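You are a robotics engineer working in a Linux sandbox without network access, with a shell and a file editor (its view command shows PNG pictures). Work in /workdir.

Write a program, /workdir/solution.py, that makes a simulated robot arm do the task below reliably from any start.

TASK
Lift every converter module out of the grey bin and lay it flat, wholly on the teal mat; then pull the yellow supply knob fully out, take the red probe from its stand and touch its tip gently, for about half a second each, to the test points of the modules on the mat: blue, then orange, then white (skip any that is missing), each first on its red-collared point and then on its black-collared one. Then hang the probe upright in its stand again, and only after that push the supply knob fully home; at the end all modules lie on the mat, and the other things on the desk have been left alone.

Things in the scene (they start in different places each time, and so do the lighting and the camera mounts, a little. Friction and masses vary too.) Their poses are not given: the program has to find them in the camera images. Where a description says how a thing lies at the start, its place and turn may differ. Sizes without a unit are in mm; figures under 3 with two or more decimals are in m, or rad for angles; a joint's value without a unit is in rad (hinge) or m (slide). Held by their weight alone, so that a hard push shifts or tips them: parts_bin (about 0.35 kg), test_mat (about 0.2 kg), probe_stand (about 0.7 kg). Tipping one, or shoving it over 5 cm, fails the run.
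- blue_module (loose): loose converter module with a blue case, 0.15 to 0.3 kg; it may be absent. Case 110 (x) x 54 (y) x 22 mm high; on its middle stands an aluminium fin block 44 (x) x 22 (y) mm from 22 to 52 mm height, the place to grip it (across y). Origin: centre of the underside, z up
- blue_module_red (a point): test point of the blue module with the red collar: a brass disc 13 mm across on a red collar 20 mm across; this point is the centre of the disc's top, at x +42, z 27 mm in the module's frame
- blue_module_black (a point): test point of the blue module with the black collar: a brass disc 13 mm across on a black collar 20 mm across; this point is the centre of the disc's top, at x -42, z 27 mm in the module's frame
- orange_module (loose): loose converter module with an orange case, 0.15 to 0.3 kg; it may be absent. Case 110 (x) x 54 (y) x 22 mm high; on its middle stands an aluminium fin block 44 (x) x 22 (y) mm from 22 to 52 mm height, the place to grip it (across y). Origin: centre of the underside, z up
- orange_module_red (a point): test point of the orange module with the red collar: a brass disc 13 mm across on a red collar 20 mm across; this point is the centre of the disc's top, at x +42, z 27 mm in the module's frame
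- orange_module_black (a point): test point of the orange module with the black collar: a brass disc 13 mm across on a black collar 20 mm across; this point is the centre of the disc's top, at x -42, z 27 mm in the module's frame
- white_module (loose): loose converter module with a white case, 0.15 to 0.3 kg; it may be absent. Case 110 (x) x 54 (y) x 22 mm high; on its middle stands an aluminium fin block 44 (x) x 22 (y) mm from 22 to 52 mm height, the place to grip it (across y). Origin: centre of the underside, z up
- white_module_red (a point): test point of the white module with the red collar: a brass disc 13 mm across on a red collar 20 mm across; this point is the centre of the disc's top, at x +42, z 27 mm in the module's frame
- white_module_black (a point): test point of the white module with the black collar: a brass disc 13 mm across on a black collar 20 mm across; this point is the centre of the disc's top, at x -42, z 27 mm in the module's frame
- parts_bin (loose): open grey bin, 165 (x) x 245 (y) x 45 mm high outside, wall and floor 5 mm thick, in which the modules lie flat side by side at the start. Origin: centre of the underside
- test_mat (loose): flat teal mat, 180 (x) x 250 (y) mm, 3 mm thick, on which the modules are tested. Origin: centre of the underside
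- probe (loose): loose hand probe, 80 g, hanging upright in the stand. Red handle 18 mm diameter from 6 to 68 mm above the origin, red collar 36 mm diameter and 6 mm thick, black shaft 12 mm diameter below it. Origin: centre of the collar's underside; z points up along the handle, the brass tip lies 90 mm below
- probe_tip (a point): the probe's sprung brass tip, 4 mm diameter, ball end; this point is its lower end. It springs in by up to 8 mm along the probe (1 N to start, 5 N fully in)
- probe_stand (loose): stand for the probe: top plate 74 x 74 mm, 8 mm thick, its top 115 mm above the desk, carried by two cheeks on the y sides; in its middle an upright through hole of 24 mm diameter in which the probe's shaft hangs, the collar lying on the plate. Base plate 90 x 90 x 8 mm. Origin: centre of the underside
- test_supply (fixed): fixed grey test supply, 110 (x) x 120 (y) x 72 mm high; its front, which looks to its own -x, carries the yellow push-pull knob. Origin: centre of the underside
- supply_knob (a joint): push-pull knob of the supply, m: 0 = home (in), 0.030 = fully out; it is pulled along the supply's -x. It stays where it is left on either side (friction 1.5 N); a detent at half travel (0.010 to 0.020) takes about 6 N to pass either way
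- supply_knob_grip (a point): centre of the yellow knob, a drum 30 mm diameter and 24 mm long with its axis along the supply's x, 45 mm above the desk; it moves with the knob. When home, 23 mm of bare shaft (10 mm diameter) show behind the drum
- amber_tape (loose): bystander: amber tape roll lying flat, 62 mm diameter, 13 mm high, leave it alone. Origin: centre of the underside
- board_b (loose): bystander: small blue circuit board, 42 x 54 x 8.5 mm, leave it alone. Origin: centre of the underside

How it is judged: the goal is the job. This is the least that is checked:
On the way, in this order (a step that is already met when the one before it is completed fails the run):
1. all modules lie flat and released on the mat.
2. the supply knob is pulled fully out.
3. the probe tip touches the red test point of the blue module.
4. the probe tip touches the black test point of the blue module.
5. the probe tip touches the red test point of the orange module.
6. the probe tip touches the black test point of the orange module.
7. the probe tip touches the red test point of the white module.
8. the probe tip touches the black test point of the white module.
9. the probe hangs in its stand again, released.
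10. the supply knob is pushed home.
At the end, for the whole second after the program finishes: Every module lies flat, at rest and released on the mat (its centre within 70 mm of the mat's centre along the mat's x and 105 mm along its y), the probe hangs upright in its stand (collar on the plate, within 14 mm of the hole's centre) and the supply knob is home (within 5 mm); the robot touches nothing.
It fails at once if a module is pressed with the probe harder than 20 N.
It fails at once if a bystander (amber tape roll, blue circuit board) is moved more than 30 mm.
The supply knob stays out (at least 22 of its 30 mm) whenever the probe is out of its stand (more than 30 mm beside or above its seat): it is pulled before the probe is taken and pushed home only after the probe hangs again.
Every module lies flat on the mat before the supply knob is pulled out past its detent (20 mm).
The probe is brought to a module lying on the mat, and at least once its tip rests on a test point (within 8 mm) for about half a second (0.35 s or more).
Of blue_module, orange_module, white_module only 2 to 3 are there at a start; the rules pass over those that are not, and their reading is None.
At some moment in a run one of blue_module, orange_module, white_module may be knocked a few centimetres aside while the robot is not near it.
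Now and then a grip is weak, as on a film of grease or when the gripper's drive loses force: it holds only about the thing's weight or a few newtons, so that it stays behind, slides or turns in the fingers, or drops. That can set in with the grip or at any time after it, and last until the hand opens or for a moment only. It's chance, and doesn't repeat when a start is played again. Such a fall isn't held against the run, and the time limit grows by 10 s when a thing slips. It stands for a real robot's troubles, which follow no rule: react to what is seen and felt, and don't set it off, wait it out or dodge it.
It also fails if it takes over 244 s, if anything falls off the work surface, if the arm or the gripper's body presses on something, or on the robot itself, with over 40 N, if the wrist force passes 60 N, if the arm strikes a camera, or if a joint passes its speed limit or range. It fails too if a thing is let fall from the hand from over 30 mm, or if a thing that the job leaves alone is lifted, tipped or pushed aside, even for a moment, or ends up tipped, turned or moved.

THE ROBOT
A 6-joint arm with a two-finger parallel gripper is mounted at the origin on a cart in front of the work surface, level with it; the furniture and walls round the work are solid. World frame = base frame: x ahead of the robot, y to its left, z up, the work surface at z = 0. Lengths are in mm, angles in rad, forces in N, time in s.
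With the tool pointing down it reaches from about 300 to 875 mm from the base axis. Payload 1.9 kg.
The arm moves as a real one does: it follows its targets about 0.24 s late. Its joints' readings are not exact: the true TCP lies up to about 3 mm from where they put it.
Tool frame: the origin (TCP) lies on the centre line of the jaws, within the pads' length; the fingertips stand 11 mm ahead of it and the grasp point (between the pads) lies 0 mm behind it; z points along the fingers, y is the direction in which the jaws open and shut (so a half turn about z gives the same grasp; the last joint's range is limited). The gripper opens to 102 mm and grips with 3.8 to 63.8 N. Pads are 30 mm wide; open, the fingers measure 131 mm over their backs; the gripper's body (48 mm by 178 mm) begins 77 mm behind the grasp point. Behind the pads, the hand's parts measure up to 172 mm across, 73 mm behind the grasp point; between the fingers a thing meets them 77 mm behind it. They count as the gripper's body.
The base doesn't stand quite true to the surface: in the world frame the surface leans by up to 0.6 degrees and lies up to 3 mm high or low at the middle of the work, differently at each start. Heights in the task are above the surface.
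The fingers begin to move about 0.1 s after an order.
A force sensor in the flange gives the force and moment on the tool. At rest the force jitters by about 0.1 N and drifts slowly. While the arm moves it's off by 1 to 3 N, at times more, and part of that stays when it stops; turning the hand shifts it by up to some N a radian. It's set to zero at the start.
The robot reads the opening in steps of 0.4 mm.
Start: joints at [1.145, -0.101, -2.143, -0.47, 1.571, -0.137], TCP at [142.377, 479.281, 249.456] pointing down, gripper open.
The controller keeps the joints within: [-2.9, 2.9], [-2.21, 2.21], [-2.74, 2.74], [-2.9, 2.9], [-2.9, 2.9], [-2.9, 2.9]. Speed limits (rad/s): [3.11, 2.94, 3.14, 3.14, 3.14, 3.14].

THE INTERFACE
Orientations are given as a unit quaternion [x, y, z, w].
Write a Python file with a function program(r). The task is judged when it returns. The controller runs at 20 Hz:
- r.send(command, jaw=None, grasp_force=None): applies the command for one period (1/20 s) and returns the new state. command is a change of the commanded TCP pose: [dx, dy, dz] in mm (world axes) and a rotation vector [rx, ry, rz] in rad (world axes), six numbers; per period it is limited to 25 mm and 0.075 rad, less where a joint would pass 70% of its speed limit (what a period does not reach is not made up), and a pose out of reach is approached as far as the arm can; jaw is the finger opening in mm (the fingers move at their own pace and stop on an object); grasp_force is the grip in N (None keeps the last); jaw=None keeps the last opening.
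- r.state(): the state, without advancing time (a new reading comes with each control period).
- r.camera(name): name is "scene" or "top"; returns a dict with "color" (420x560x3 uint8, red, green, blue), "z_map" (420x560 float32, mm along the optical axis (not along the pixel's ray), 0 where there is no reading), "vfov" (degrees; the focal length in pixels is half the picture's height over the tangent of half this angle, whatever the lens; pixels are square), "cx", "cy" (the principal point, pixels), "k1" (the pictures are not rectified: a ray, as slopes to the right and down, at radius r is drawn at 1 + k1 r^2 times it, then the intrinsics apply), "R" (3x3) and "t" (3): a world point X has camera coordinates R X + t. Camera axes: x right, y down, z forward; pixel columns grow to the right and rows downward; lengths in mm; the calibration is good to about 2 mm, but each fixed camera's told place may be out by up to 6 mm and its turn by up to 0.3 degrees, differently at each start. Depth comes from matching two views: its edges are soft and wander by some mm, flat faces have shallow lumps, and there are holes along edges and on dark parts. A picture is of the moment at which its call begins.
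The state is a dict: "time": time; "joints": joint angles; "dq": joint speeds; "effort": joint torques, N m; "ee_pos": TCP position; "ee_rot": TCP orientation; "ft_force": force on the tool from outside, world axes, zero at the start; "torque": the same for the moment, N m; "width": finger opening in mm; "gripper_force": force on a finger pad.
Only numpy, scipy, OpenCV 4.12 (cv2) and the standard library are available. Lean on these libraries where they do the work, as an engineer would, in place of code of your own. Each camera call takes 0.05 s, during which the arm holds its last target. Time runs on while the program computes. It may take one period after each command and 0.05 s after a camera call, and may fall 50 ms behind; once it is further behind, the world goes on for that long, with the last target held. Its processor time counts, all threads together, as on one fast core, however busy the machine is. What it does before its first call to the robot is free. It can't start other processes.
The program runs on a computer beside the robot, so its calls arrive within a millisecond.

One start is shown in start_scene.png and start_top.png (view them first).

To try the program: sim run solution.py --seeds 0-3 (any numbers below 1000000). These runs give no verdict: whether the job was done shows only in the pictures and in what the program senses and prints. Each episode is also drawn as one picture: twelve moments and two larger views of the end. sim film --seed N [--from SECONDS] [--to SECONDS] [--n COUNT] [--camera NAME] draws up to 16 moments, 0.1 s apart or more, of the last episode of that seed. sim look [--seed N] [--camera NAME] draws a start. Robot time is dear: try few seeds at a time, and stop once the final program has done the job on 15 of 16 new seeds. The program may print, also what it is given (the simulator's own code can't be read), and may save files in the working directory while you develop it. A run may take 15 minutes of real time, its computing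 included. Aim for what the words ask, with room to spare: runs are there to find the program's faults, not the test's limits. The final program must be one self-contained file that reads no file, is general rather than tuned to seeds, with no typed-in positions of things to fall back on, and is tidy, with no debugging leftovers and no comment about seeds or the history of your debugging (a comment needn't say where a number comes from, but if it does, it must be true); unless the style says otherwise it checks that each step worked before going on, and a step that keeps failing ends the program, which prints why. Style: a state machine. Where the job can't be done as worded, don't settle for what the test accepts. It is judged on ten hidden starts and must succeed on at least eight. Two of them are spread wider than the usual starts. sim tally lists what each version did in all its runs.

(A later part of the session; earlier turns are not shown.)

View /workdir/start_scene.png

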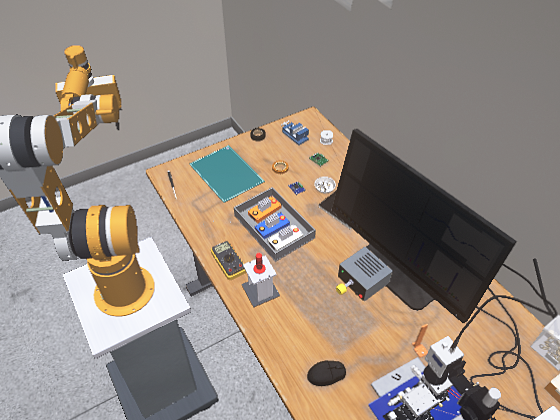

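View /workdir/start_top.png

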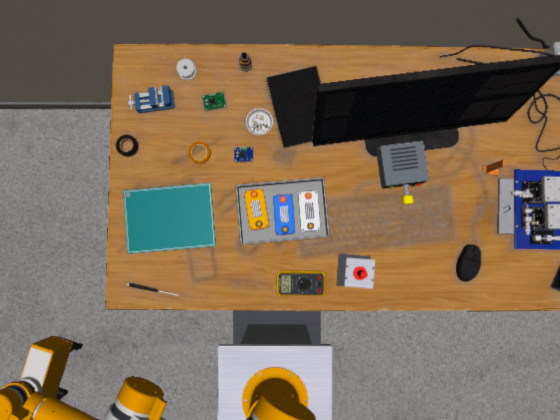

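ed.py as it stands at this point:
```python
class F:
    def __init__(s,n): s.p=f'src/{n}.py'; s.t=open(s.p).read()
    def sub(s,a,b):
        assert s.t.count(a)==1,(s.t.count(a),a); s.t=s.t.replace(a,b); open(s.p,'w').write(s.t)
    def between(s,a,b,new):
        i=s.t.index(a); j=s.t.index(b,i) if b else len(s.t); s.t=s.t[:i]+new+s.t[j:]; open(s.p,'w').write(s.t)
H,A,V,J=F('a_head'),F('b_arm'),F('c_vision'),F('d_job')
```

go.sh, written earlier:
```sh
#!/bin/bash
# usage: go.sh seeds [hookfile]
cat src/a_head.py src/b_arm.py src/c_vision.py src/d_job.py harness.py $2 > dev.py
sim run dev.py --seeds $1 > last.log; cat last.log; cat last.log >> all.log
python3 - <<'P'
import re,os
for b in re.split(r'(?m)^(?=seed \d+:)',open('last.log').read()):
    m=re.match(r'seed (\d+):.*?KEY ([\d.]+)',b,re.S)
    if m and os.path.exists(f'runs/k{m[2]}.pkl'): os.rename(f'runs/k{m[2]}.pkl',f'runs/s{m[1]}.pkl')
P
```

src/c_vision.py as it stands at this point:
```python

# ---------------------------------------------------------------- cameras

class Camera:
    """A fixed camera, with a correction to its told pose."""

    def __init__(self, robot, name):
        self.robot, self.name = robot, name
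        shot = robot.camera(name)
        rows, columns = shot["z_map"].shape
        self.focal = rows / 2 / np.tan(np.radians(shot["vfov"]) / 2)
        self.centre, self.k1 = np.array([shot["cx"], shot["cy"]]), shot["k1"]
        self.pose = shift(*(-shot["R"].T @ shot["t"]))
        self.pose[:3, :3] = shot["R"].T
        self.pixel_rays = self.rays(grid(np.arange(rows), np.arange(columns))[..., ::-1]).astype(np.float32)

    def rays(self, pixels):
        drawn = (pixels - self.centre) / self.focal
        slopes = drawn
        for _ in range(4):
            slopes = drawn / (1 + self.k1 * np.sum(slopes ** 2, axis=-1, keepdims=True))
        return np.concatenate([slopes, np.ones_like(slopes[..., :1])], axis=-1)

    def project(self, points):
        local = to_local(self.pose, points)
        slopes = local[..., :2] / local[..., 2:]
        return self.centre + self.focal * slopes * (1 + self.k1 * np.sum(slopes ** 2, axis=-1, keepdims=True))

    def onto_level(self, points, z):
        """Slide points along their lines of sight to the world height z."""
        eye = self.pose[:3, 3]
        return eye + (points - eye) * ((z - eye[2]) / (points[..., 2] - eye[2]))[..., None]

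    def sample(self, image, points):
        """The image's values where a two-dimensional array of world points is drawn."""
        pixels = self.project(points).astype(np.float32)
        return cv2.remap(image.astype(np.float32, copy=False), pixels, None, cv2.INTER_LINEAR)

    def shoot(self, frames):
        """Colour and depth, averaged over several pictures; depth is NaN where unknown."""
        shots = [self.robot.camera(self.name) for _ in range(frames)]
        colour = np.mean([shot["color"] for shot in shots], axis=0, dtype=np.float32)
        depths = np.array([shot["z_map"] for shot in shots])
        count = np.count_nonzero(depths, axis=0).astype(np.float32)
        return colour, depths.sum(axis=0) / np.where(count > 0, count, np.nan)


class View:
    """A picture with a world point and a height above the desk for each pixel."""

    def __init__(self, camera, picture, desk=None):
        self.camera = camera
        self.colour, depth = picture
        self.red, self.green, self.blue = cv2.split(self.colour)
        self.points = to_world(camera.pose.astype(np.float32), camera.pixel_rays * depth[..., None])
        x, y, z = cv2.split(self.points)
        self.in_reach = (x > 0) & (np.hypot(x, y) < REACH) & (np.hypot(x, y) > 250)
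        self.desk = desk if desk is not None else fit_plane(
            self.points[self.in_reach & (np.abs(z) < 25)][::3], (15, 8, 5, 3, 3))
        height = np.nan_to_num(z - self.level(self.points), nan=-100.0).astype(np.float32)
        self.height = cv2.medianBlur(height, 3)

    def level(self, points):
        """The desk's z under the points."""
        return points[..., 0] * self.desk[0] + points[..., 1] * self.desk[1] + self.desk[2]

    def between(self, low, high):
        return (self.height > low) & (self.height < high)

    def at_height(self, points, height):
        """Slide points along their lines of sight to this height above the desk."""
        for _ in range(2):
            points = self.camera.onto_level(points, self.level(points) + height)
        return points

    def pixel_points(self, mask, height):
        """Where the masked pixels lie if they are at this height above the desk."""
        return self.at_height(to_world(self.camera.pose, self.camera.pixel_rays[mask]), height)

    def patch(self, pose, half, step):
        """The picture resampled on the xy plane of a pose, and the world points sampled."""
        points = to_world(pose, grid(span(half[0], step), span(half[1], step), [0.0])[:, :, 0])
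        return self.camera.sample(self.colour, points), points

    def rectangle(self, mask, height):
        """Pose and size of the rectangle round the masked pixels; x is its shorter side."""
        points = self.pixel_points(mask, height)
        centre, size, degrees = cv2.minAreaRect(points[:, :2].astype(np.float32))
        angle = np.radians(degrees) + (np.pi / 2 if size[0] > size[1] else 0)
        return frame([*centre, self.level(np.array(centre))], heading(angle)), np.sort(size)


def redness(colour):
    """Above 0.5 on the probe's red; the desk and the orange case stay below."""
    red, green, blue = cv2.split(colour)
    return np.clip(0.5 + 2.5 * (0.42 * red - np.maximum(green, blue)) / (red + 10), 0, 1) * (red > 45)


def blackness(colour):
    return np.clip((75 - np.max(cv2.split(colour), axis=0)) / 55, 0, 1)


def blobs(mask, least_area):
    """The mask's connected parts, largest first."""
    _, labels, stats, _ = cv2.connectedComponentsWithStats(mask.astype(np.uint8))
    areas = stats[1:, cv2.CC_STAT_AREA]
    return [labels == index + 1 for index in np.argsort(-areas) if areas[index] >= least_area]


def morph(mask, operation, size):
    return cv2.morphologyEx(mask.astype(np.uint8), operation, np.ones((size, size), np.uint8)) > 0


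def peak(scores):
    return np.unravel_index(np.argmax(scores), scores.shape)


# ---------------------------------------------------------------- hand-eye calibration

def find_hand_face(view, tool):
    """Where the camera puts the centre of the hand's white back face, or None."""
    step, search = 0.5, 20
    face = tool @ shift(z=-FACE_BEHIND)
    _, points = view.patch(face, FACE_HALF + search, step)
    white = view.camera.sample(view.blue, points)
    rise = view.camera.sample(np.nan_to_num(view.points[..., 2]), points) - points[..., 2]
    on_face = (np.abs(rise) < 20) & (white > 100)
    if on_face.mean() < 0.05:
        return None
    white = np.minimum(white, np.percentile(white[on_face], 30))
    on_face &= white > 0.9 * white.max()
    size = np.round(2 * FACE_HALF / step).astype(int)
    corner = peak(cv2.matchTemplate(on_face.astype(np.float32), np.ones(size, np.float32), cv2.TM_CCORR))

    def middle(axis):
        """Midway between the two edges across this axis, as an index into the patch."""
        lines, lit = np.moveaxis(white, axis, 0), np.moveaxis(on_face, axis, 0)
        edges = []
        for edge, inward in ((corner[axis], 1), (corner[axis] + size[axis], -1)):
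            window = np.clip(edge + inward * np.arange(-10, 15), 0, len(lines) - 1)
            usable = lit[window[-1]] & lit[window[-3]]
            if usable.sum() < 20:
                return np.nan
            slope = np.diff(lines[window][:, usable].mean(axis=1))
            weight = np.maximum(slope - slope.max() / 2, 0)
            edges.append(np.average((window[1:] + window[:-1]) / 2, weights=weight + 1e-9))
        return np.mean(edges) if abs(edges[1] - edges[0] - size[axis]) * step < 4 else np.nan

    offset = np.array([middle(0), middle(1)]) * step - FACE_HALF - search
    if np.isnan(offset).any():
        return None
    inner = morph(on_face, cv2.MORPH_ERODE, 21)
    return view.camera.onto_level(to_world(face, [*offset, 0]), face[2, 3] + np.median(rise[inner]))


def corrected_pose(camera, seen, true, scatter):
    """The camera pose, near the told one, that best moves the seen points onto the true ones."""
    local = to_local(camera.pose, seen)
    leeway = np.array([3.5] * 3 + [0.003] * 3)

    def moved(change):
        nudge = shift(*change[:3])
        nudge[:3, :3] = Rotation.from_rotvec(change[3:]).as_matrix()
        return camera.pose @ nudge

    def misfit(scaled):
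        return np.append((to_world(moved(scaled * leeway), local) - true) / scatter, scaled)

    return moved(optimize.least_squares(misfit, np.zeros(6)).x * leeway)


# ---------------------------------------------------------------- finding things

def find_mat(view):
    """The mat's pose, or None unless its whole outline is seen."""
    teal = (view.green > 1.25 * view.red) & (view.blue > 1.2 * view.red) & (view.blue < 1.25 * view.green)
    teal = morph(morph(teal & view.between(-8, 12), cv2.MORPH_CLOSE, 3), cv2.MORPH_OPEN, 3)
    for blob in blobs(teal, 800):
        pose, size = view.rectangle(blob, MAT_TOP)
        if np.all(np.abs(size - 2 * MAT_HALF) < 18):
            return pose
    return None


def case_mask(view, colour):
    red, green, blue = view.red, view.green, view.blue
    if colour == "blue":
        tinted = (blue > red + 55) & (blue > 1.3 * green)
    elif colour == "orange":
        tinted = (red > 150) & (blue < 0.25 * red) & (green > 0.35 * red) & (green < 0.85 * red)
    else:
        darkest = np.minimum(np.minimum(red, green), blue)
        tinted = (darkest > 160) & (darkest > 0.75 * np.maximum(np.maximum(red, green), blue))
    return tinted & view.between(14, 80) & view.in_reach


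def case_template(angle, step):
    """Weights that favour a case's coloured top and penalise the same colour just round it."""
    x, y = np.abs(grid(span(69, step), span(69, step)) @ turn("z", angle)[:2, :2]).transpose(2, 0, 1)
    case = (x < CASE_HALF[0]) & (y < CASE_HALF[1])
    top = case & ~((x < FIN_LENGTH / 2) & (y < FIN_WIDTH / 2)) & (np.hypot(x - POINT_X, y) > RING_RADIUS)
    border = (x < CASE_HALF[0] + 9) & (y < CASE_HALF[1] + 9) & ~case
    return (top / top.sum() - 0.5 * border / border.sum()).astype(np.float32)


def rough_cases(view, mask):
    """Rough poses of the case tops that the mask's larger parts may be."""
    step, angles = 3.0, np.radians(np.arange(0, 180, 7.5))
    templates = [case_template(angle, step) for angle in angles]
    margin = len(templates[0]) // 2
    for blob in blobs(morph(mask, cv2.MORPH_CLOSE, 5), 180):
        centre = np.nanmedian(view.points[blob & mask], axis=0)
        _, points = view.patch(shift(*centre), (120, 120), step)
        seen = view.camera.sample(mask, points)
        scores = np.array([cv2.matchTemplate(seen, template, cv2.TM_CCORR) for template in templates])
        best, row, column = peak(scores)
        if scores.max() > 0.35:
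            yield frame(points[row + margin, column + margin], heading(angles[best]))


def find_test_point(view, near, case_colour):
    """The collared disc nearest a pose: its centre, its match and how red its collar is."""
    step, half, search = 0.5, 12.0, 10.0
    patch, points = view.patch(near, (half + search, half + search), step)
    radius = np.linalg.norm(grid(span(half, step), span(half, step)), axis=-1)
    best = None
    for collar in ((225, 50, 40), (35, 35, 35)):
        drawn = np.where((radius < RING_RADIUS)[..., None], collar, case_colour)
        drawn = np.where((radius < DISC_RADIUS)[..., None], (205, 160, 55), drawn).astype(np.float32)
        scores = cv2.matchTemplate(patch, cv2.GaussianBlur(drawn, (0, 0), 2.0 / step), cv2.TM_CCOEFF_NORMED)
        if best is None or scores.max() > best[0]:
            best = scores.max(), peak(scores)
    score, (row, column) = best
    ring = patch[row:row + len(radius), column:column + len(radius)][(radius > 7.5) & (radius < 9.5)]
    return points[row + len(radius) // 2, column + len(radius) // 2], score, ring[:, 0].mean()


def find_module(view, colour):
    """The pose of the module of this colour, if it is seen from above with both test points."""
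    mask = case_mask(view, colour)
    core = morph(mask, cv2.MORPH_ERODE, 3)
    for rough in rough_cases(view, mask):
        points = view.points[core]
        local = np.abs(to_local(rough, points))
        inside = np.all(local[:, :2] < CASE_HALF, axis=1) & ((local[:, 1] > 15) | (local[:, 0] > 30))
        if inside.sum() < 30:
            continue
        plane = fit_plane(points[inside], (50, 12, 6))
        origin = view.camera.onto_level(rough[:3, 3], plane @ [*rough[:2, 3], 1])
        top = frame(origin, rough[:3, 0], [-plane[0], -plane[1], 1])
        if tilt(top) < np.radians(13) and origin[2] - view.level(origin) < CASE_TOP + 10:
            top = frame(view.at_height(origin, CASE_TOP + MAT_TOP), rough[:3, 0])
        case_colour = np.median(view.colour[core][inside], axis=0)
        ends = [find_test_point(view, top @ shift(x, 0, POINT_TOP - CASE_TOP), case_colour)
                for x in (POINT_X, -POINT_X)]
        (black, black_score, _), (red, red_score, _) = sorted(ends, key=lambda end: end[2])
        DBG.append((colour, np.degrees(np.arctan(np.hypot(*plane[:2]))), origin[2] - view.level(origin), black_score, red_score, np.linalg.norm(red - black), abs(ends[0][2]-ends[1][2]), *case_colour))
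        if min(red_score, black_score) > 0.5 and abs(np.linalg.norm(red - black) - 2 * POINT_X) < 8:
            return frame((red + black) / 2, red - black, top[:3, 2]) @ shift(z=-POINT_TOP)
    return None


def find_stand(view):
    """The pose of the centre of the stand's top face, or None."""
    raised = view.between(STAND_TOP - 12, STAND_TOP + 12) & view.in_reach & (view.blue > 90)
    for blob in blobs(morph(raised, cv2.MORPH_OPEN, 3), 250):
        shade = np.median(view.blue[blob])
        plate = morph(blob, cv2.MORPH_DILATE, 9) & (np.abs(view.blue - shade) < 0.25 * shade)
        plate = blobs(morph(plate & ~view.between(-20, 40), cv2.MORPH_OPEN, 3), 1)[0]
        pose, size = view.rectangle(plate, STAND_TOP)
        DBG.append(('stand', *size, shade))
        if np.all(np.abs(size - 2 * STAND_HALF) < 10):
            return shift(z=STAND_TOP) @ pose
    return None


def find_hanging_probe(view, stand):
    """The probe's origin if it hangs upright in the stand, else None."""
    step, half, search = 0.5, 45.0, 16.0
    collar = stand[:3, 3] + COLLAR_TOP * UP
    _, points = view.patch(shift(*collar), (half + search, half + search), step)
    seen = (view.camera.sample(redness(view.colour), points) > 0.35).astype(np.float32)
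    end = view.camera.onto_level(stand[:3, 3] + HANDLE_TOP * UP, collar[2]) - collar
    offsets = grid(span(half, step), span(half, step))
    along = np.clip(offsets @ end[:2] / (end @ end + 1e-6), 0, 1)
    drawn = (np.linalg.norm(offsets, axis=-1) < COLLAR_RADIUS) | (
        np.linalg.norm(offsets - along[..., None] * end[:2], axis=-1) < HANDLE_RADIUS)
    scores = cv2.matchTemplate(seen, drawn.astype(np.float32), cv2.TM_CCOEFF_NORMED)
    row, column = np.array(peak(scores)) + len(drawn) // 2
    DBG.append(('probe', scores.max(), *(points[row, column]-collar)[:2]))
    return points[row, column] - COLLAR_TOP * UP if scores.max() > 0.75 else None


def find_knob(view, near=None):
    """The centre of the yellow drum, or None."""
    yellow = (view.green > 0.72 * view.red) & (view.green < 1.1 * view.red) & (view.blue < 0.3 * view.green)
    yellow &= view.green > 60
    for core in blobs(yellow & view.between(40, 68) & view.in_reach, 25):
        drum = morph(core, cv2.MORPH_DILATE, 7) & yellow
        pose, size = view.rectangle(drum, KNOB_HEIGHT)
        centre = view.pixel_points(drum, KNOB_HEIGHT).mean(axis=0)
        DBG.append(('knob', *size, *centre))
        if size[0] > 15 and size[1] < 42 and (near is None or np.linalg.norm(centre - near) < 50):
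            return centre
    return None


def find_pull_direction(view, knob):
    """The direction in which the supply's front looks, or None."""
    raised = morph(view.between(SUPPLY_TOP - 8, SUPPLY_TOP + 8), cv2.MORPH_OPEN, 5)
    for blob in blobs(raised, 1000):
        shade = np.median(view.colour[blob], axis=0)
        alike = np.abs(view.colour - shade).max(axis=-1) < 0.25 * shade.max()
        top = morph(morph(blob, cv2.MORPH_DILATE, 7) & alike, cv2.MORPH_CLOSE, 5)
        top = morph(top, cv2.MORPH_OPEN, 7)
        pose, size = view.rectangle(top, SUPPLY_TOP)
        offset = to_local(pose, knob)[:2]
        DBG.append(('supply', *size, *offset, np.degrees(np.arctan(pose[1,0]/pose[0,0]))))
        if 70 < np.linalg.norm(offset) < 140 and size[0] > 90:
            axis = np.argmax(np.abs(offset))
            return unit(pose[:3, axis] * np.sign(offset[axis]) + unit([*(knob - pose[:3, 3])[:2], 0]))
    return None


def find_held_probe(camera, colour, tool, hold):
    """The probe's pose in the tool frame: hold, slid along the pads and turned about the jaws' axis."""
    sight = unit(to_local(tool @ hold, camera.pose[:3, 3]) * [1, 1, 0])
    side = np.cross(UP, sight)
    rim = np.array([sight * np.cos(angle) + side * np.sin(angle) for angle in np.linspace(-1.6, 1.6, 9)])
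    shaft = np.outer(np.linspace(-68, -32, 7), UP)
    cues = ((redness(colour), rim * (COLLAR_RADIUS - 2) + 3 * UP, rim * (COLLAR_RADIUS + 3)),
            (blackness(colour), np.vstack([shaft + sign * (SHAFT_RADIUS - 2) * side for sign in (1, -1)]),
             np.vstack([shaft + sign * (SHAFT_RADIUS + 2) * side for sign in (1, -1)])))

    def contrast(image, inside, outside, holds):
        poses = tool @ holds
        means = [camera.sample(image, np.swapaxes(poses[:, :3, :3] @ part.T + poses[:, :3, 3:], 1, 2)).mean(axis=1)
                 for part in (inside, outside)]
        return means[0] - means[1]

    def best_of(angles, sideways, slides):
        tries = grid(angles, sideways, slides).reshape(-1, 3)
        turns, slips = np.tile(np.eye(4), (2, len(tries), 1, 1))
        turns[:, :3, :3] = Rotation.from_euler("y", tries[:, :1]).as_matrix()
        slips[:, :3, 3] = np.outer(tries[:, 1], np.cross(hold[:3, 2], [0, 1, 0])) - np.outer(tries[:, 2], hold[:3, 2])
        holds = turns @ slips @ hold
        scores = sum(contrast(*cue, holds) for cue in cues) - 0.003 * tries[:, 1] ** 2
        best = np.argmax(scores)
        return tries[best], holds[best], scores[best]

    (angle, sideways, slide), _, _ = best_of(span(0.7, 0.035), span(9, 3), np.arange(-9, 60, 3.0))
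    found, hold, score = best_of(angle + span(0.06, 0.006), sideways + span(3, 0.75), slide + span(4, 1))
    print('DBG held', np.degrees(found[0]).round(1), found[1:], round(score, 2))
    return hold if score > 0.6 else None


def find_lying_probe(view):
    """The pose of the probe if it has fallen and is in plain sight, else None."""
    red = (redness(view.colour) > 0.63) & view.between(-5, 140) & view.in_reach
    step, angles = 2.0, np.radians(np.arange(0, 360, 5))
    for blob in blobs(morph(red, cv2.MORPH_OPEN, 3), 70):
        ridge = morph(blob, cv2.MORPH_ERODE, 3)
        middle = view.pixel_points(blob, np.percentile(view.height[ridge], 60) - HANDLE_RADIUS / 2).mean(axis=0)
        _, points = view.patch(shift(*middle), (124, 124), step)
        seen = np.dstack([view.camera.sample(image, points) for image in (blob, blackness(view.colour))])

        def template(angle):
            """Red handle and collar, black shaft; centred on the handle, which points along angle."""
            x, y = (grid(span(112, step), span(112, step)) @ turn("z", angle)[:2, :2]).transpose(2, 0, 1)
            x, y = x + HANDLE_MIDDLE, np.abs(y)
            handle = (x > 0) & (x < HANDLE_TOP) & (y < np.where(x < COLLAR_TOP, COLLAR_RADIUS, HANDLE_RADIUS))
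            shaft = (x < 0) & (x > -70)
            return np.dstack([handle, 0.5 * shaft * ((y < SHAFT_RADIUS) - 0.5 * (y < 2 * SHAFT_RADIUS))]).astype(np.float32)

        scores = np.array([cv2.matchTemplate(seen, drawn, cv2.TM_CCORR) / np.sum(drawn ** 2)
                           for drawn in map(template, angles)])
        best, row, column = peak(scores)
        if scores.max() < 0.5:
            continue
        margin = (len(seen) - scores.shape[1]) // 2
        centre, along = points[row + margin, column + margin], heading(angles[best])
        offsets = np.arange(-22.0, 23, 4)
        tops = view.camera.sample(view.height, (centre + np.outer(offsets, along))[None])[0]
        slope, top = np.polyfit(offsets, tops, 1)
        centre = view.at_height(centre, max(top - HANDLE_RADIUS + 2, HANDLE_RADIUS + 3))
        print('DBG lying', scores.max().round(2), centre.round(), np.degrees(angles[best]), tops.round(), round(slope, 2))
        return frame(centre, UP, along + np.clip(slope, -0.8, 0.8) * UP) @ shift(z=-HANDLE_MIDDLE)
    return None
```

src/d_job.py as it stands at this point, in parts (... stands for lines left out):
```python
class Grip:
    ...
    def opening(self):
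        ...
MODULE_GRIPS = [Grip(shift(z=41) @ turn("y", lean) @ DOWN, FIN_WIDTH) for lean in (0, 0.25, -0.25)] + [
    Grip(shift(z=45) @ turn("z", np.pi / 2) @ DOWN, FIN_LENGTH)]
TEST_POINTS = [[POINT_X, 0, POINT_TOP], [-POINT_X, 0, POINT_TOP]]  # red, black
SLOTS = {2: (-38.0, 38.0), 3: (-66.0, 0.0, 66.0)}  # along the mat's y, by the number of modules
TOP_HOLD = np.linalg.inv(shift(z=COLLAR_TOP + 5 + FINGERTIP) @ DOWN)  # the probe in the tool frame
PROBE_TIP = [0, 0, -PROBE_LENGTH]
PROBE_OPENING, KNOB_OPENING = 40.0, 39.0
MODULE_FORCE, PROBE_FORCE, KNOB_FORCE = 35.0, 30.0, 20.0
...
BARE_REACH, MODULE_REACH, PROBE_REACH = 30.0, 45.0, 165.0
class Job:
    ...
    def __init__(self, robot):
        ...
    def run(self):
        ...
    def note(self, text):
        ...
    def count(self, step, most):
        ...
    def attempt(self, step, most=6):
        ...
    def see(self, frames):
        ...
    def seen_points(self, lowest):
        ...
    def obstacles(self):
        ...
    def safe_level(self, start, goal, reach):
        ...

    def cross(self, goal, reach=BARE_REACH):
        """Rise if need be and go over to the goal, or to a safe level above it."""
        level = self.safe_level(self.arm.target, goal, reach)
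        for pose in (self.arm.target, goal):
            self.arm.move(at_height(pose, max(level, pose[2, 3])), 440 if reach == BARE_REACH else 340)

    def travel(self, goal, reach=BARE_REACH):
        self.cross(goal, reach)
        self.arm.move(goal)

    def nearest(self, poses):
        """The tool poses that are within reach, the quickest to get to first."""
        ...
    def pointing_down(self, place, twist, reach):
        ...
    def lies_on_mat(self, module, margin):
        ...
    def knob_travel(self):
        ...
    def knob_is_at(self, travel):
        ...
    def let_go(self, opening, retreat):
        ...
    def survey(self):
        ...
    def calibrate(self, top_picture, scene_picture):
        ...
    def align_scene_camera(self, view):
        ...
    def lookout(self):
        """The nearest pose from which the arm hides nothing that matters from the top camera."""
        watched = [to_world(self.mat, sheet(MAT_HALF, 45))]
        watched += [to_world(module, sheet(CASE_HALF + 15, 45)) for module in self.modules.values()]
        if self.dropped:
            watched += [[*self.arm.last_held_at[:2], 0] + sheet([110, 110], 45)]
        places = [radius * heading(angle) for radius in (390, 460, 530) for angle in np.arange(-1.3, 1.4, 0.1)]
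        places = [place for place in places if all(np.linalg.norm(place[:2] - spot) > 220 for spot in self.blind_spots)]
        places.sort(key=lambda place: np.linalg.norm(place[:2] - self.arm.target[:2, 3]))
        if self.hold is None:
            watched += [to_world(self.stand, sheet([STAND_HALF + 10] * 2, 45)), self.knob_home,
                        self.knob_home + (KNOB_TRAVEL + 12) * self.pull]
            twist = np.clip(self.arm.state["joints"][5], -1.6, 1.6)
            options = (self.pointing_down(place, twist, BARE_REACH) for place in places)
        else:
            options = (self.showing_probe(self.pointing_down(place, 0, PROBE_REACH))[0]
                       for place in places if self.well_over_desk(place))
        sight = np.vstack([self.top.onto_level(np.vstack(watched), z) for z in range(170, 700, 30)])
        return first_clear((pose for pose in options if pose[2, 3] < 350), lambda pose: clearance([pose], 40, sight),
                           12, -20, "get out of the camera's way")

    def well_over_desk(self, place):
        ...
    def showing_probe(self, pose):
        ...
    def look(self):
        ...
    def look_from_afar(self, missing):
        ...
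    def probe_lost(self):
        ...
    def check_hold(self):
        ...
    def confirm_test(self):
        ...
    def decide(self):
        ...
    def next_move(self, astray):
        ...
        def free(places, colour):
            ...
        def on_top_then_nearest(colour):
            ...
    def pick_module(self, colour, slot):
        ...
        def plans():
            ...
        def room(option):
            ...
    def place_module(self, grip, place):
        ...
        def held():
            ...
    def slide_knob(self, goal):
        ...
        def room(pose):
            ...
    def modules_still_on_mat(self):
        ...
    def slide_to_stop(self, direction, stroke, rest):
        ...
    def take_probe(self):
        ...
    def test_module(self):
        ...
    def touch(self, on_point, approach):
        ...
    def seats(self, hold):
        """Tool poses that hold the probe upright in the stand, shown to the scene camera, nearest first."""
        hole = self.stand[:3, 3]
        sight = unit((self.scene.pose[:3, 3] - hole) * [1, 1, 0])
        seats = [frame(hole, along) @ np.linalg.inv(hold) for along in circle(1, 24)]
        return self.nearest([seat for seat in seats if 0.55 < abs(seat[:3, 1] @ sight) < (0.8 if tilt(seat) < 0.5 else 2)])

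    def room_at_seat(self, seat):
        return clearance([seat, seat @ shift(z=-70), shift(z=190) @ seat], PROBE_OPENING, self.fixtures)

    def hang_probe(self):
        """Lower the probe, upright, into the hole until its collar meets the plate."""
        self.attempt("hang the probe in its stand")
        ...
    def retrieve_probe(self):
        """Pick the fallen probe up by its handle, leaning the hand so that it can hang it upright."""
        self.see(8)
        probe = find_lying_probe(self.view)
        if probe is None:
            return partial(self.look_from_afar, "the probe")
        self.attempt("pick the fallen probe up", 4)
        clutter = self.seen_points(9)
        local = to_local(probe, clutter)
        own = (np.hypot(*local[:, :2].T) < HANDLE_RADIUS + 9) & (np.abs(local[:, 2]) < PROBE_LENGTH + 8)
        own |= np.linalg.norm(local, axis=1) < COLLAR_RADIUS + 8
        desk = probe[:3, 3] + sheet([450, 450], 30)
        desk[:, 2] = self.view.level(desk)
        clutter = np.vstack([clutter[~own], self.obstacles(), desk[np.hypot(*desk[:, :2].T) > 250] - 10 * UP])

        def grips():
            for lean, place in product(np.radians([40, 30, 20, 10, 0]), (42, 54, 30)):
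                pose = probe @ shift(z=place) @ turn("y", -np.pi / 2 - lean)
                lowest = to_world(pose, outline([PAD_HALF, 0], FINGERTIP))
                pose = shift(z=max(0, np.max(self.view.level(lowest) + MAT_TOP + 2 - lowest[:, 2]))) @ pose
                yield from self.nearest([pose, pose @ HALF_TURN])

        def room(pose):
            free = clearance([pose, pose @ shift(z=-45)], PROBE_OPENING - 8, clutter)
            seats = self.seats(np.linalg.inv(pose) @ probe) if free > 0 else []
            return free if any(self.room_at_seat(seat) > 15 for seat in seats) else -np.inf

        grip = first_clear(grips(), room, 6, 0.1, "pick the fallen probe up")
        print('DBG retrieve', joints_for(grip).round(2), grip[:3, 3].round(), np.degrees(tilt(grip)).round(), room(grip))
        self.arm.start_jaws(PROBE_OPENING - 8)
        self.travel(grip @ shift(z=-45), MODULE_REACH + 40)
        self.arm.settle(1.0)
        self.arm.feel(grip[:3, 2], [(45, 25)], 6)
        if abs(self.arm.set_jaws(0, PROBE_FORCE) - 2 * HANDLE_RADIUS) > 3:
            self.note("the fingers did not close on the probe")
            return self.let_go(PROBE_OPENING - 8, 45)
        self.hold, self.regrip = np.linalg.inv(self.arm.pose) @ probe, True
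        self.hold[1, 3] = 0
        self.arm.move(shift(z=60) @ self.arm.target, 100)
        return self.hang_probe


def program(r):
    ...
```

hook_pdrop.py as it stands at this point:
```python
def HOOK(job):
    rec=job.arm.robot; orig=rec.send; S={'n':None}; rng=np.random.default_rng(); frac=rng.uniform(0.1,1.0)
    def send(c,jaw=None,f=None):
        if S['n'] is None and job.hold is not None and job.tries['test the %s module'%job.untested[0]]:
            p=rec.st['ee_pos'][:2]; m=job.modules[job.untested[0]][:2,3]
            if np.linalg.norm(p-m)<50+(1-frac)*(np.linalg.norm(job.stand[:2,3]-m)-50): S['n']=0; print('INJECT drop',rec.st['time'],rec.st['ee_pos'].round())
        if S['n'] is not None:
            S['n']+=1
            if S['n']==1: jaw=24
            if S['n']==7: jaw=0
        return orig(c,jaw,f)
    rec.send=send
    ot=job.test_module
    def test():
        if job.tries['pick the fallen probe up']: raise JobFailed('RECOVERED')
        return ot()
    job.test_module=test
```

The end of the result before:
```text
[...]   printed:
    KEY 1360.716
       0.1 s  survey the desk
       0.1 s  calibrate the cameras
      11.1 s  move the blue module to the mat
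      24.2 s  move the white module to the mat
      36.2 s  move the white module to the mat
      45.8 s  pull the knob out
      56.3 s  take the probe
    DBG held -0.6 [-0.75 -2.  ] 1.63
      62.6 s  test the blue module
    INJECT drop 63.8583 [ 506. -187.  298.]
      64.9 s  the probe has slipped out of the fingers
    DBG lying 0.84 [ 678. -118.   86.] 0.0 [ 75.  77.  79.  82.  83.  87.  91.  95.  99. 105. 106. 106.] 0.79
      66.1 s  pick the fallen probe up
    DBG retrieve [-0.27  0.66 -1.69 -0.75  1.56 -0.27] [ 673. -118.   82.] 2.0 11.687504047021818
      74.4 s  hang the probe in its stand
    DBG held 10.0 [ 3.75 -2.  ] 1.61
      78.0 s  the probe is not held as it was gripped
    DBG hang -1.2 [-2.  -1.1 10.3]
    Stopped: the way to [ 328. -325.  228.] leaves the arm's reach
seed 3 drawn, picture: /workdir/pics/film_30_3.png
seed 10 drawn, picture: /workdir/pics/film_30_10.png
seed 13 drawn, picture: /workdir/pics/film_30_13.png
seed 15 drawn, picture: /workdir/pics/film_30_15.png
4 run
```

```bash
cd /workdir; python3 - <<'E'
exec(open('lib1.py').read())
ims=[]
for s,t in((3,53),(10,61),(13,54),(15,65.5)):
    d=run(s); c=[c for n,st,c in d['shots'] if n=='top' and st['time']>t][0]
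    ims.append(cv2.resize(c['color'][40:400,60:560,::-1],None,fx=2,fy=2,interpolation=cv2.INTER_CUBIC))
cv2.imwrite('a.png',np.vstack([np.hstack(ims[:2]),np.hstack(ims[2:])]))
E
sim tally | tail -4
```

View /workdir/a.png

View /workdir/pics/film_30_15.png

```text
version 8, dev.py: 2 runs, on seeds 5,9; peak wrist force 24 N, highest fall 0 mm, largest shift of a thing to be left alone 0 mm
version 9, dev.py: 1 runs, on seeds 5; peak wrist force 22 N, highest fall 0 mm, largest shift of a thing to be left alone 0 mm
version 10, dev.py: 4 runs, on seeds 3,10,13,15; peak wrist force 24 N, highest fall 158 mm, largest shift of a thing to be left alone 4 mm
The program as it stands hasn't run.
```

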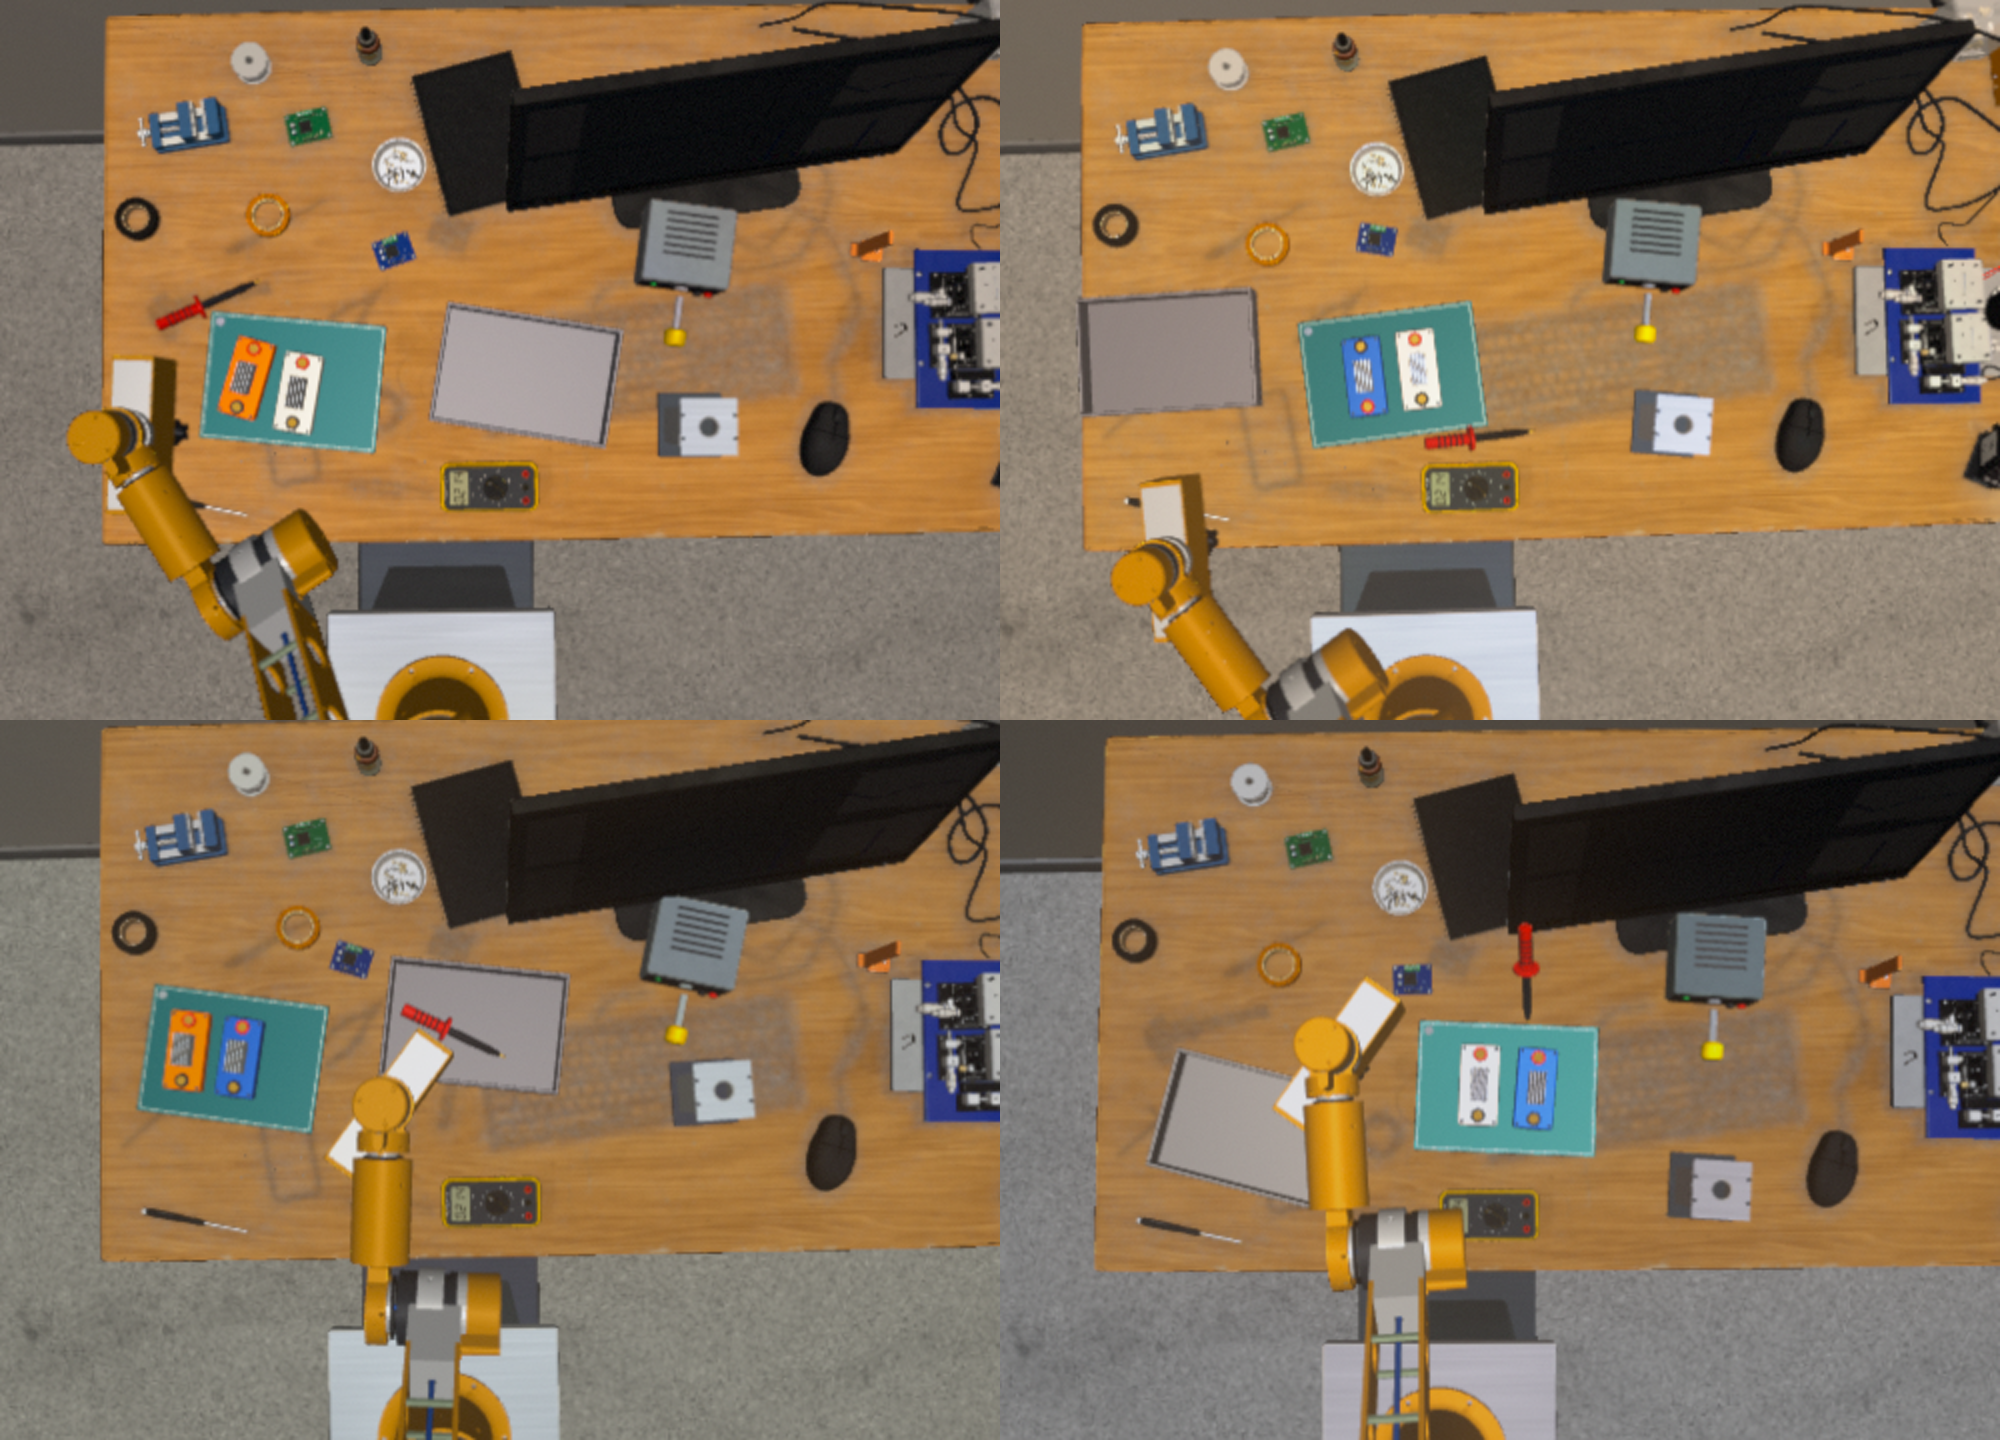

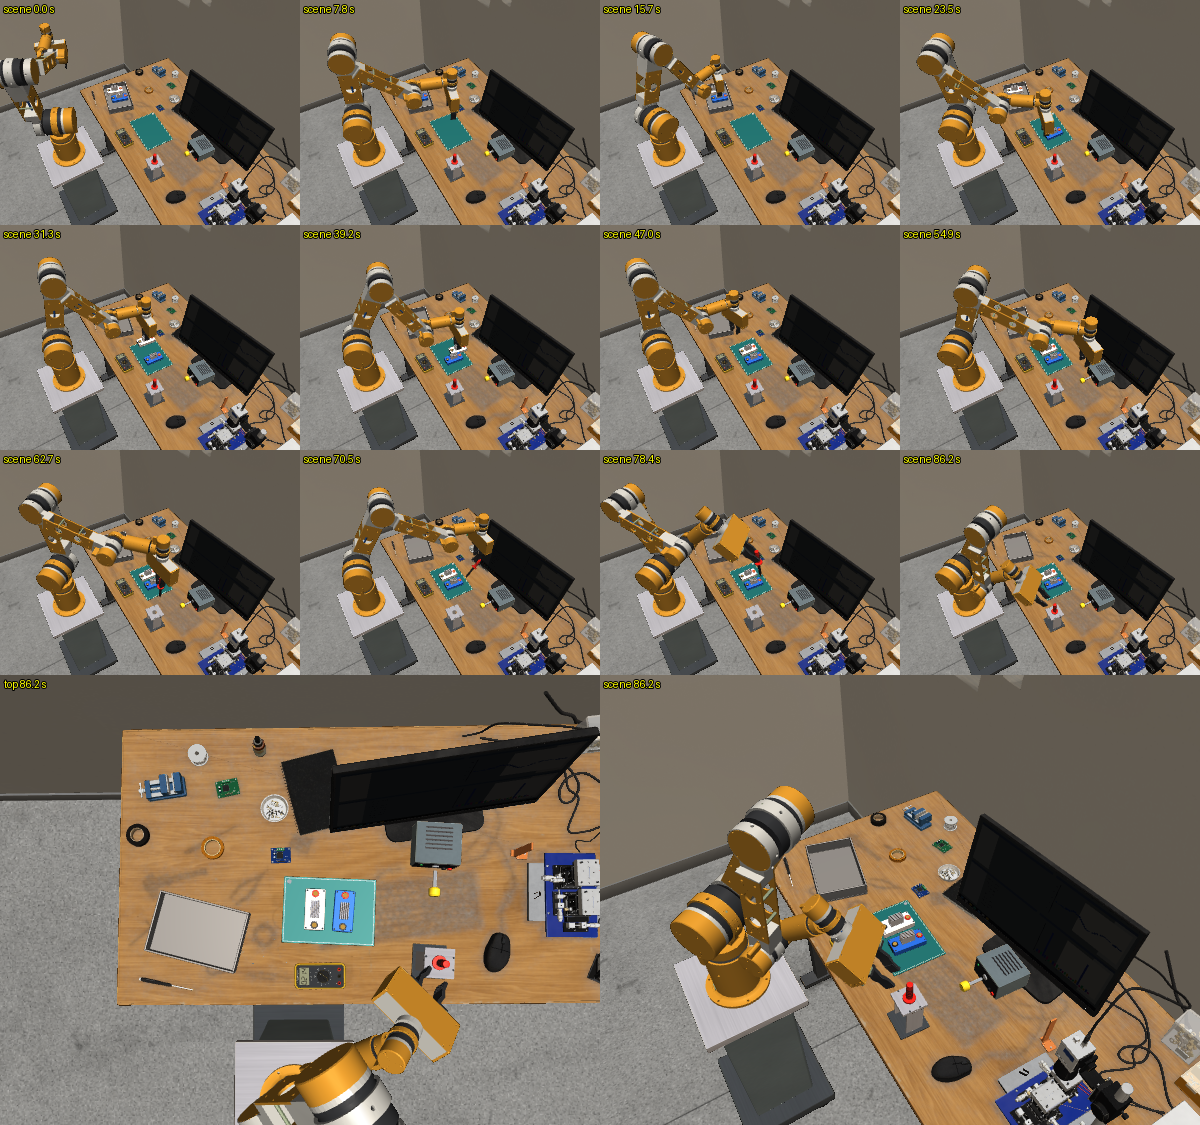

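```bash
cd /workdir; python3 - <<'E'
from ed import *
V.sub("""    red = (redness(view.colour) > 0.63) & view.between(-5, 140) & view.in_reach
""","""    red = (redness(view.colour) > 0.63) & view.between(-5, 140) & view.in_reach
    red = morph(morph(red, cv2.MORPH_CLOSE, 3), cv2.MORPH_OPEN, 3)
""")
V.sub("blobs(morph(red, cv2.MORPH_OPEN, 3), 70)","blobs(red, 60)")
V.sub("        if scores.max() < 0.5:\n","        print('DBG ly', blob.sum(), scores.max())\n        if scores.max() < 0.45:\n")
V.sub("max(top - HANDLE_RADIUS + 2, HANDLE_RADIUS + 3)","max(top - HANDLE_RADIUS / 2, HANDLE_RADIUS + 3)")
J.sub("        clutter = self.seen_points(9)\n","        handle = to_world(probe, [0, 0, HANDLE_MIDDLE])\n        clutter = self.seen_points(max(10, handle[2] - self.view.level(handle) - 12))\n")
J.sub("HANDLE_RADIUS + 9) & (np.abs(local[:, 2]) < PROBE_LENGTH + 8)","HANDLE_RADIUS + 11) & (np.abs(local[:, 2]) < PROBE_LENGTH + 8)")
J.sub("COLLAR_RADIUS + 8\n","COLLAR_RADIUS + 11\n")
J.between("        return self.nearest([seat for seat in seats if 0.55","    def room_at_seat",'''        shown = [seat for seat in seats if abs(seat[:3, 1] @ sight) > 0.55
                 and (tilt(seat) > 0.5 or abs(seat[:3, 1] @ sight) < 0.8)]
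        return self.nearest([seat for seat in shown if seat[:3, 2] @ unit(hole * [1, 1, 0]) < 0.2])

''')
J.sub('''"""Tool poses that hold the probe upright in the stand, shown to the scene camera, nearest first."""''','''"""Tool poses that hold the probe upright in the stand, nearest first.

        They show the probe to the scene camera, and none points the hand outwards, which would
        bring the wrist down towards the desk and the base.
        """''')
J.sub("sheet([110, 110], 45)","sheet([170, 170], 55)")
J.sub('''12, -20, "get out''','''12, -100, "get out''')
J.between("        level = self.safe_level(self.arm.target, goal, reach)\n","    def travel(",'''        start, obstacles = self.arm.target, self.obstacles()
        levels = self.safe_level(start, goal, reach) + np.array([0, 40, 80, 120])
        routes = ([at_height(pose, max(level, pose[2, 3])) for pose in (start, goal)] for level in levels)

        def room(route):
            if np.isinf(joint_travel(*route)):
                return -np.inf
            return clearance(way(*route, np.linspace(0, 1, 9)), self.arm.width, obstacles)

        for pose in first_clear(routes, room, 8, 1, "cross the desk"):
            self.arm.move(pose, 440 if reach == BARE_REACH else 340)

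''')
E
python3 - <<'E'
exec(open('lib1.py').read())
for s,t in((3,53),(10,61),(13,54),(15,65.5)):
    d=run(s); n,st,c=[x for x in d['shots'] if x[0]=='top' and x[1]['time']>t][0]
    cam=Camera(Fake({n:[c]}),n); cam.pose=d['top']; v=View(cam,cam.shoot(1),d['desk']); print(s,find_lying_probe(v) is not None)
E
cat > hook_mdrop.py <<'E'
def HOOK(job):
    rec=job.arm.robot; orig=rec.send; S={'n':None,'armed':None,'k':0}; rng=np.random.default_rng()
    op=job.place_module
    def place(grip,pl):
        if S['k']<2: S.update(armed=(job.arm.target[:2,3].copy(),rng.uniform(10,130)),n=None); S['k']+=1
        try: return op(grip,pl)
        finally: S['armed']=None
    job.place_module=place
    def send(c,jaw=None,f=None):
        if S['armed'] is not None:
            if S['n'] is None and np.linalg.norm(rec.st['ee_pos'][:2]-S['armed'][0])>S['armed'][1]*0.5: S['n']=0; print('INJECT drop',rec.st['time'],rec.st['ee_pos'].round())
            if S['n'] is not None:
                S['n']+=1
                if S['n']==1: jaw=27
                if S['n']==5: jaw=0
        return orig(c,jaw,f)
    rec.send=send
    def stop(*a): raise JobFailed('RECOVERED')
    job.slide_knob=stop
E
./go.sh 4,7,8,11 hook_mdrop.py | grep -vE 'DBG (knob|slide|cal|scene)'
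```

```text
DBG ly 131 0.7374035
DBG lying 0.74 [566. 363.  26.] 115.0 [24. 24. 25. 26. 27. 26. 27. 28. 28. 29. 29. 29.] 0.13
3 True
DBG ly 131 0.69501513
DBG lying 0.7 [391. -38.  30.] 95.0 [21. 22. 24. 24. 24. 25. 28. 31. 31. 31. 32. 32.] 0.27
10 True
DBG ly 125 0.66494346
DBG lying 0.66 [579.  19.  33.] 65.0 [32. 32. 33. 33. 32. 33. 33. 33. 32. 31. 32. 33.] -0.01
13 True
DBG ly 188 0.81801885
DBG lying 0.82 [ 678. -118.   87.] 0.0 [ 73.  75.  75.  77.  82.  84.  89.  95.  99. 103. 107. 107.] 0.89
15 True
seed 4: ran (62.69 s, 0.54 s of it while the program computed)
  peaks (forces smoothed over 0.04 s; joint_speed as a share of its limit): {'wrist_N': 14.51, 'joint_speed': 0.38}
  printed:
    KEY 1368.175
       0.1 s  survey the desk
       0.1 s  calibrate the cameras
    DBG look {'blue': [7.7, -309.7, 2.7], 'orange': [30.7, -386.1, 2.8], 'white': [0.4, -232.4, 2.7]} knob -0.1 [-1.  0. -0.]
      11.4 s  move the white module to the mat
      17.1 s  the module has slipped out of the fingers
    DBG look {'blue': [7.7, -309.7, 2.7], 'orange': [30.8, -386.0, 2.8], 'white': [1.3, -232.2, 2.8]} knob -0.0 [-1.  0.  0.]
      19.3 s  move the white module to the mat
    INJECT drop 24.0583 [585.  75. 122.]
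      24.8 s  the module has slipped out of the fingers
    DBG look {'blue': [7.9, -309.8, 2.7], 'orange': [30.6, -386.2, 2.8], 'white': [-27.4, -93.8, 2.7]} knob 0.1 [-1.  0.  0.]
      27.8 s  move the white module to the mat
    DBG place True 0.3 [-2.   5.4  9.9] 21.835
    DBG look {'blue': [7.7, -309.9, 2.7], 'orange': [30.8, -386.1, 2.8], 'white': [-0.1, 66.6, 3.0]} knob -0.0 [-1.  0. -0.]
      39.4 s  move the blue module to the mat
    DBG place True -1.7 [-3.3  5.3 13.3] 21.835
    DBG look {'blue': [-0.3, 0.3, 3.0], 'orange': [30.7, -386.1, 2.8], 'white': [-0.2, 66.4, 3.0]} knob 0.1 [-1.  0.  0.]
      50.2 s  move the orange module to the mat
    DBG place True -1.8 [-3.1  5.2 13.6] 21.835
    DBG look {'blue': [-0.4, 0.4, 3.0], 'orange': [0.1, -65.7, 2.9], 'white': [-0.1, 66.7, 3.1]} knob -0.0 [-1.  0. -0.]
    Stopped: RECOVERED
seed 7: ran (35.52 s, 0.32 s of it while the program computed)
  peaks (forces smoothed over 0.04 s; joint_speed as a share of its limit): {'wrist_N': 4.83, 'joint_speed': 0.51}
  printed:
    KEY 1372.164
       0.1 s  survey the desk
       0.1 s  calibrate the cameras
    DBG look {'blue': [22.3, -514.2, -0.4], 'orange': [40.4, -359.4, 0.8], 'white': [26.9, -436.0, 0.2]} knob -0.0 [-1.  1.  0.]
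      10.8 s  move the orange module to the mat
    INJECT drop 17.075 [539. -16. 125.]
      18.3 s  the module has slipped out of the fingers
      21.1 s  look again for the orange module
      23.5 s  look again for the orange module
      28.4 s  look again for the orange module
      31.4 s  look again for the orange module
    Stopped: 'look again for the orange module' has been tried 4 times and still has not worked
seed 8: ran (61.36 s, 0.46 s of it while the program computed)
  peaks (forces smoothed over 0.04 s; joint_speed as a share of its limit): {'wrist_N': 13.33, 'joint_speed': 0.38}
  printed:
    KEY 1383.103
       0.1 s  survey the desk
       0.1 s  calibrate the cameras
    DBG look {'blue': [20.7, -360.8, 2.2], 'orange': [11.0, -278.3, 2.4], 'white': [14.3, -434.5, 2.0]} knob -0.0 [-1.5 -0.5  0. ]
      11.3 s  move the orange module to the mat
    INJECT drop 16.675 [524. 111. 121.]
      17.6 s  the module has slipped out of the fingers
    DBG look {'blue': [20.8, -362.8, 2.2], 'orange': [9.0, -191.4, 2.6], 'white': [14.3, -451.4, 2.0]} knob -0.0 [-1.5  0.5  0. ]
      19.7 s  move the orange module to the mat
    INJECT drop 24.5 [523.  50. 121.]
      25.3 s  the module has slipped out of the fingers
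    DBG look {'blue': [20.7, -363.0, 2.2], 'orange': [11.0, -148.6, 2.7], 'white': [14.4, -451.5, 2.0]} knob -0.0 [-1.5  1.   0. ]
      27.5 s  move the orange module to the mat
    DBG place True 2.6 [-4.4  6.6 11.6] 21.835
    DBG look {'blue': [20.6, -362.9, 2.2], 'orange': [-0.6, 67.1, 3.1], 'white': [14.3, -451.4, 2.0]} knob -0.0 [-1.5  0.5  0. ]
      37.6 s  move the blue module to the mat
    DBG place True -1.7 [-3.5  6.8  9.1] 21.835
    DBG look {'blue': [-0.6, 0.3, 3.0], 'orange': [-0.6, 67.1, 3.1], 'white': [14.3, -451.5, 2.0]} knob -0.0 [-1.5 -0.5  0. ]
      48.6 s  move the white module to the mat
    DBG place True -1.9 [-3.7  6.2 11.3] 21.835
    DBG look {'blue': [-0.6, 0.4, 3.0], 'orange': [-0.8, 67.0, 3.1], 'white': [-1.0, -65.9, 2.8]} knob -0.0 [-1.5 -0.5  0. ]
    Stopped: RECOVERED
seed 11: ran (67.93 s, 0.58 s of it while the program computed)
  peaks (forces smoothed over 0.04 s; joint_speed as a share of its limit): {'wrist_N': 10.73, 'joint_speed': 0.38}
  printed:
    KEY 1352.774
       0.1 s  survey the desk
       0.1 s  calibrate the cameras
    DBG look {'blue': [126.6, -357.5, 1.6], 'orange': [130.9, -273.5, 1.9], 'white': [120.7, -200.7, 2.1]} knob 0.0 [0.5 0.5 0. ]
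      10.5 s  move the white module to the mat
    INJECT drop 16.875 [494.  64. 120.]
      17.5 s  the module has slipped out of the fingers
    DBG look {'blue': [126.7, -357.6, 1.6], 'orange': [130.7, -273.5, 1.9], 'white': [55.8, -13.8, 2.9]} knob 0.0 [0.5 0.5 0. ]
      20.9 s  move the white module to the mat
      25.9 s  the fingers did not close on the fin block
    DBG look {'blue': [126.6, -357.5, 1.6], 'orange': [130.8, -273.4, 1.9], 'white': [9.6, -31.8, 2.9]} knob 0.0 [0. 0. 0.]
      28.3 s  move the orange module to the mat
    INJECT drop 33.0667 [477. 175. 119.]
      34.0 s  the module has slipped out of the fingers
    DBG look {'blue': [126.6, -356.2, 1.6], 'orange': [95.5, -184.8, 24.8], 'white': [9.7, -31.8, 2.9]} knob 0.0 [0.5 0.5 0. ]
      36.2 s  move the orange module to the mat
    DBG place True 1.7 [-3.4  2.   8.3] 22.232000000000003
    DBG look {'blue': [126.6, -356.5, 1.6], 'orange': [2.5, 65.1, 3.2], 'white': [9.5, -31.8, 2.9]} knob 0.0 [0.5 0.5 0. ]
      46.0 s  move the white module to the mat
    DBG place True 0.1 [-3.7  2.  10.3] 21.835
    DBG look {'blue': [126.6, -356.3, 1.6], 'orange': [2.6, 65.0, 3.3], 'white': [-1.3, -65.7, 2.8]} knob 0.0 [0.5 0.5 0. ]
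      55.4 s  move the blue module to the mat
    DBG place True -1.6 [-3.8  1.7  9.3] 21.835
    DBG look {'blue': [-0.8, 0.3, 3.0], 'orange': [2.6, 65.0, 3.3], 'white': [-1.0, -65.6, 2.8]} knob 0.0 [0.5 0.5 0. ]
    Stopped: RECOVERED
seed 4 drawn, picture: /workdir/pics/film_34_4.png
seed 7 drawn, picture: /workdir/pics/film_34_7.png
seed 8 drawn, picture: /workdir/pics/film_34_8.png
seed 11 drawn, picture: /workdir/pics/film_34_11.png
4 run
```

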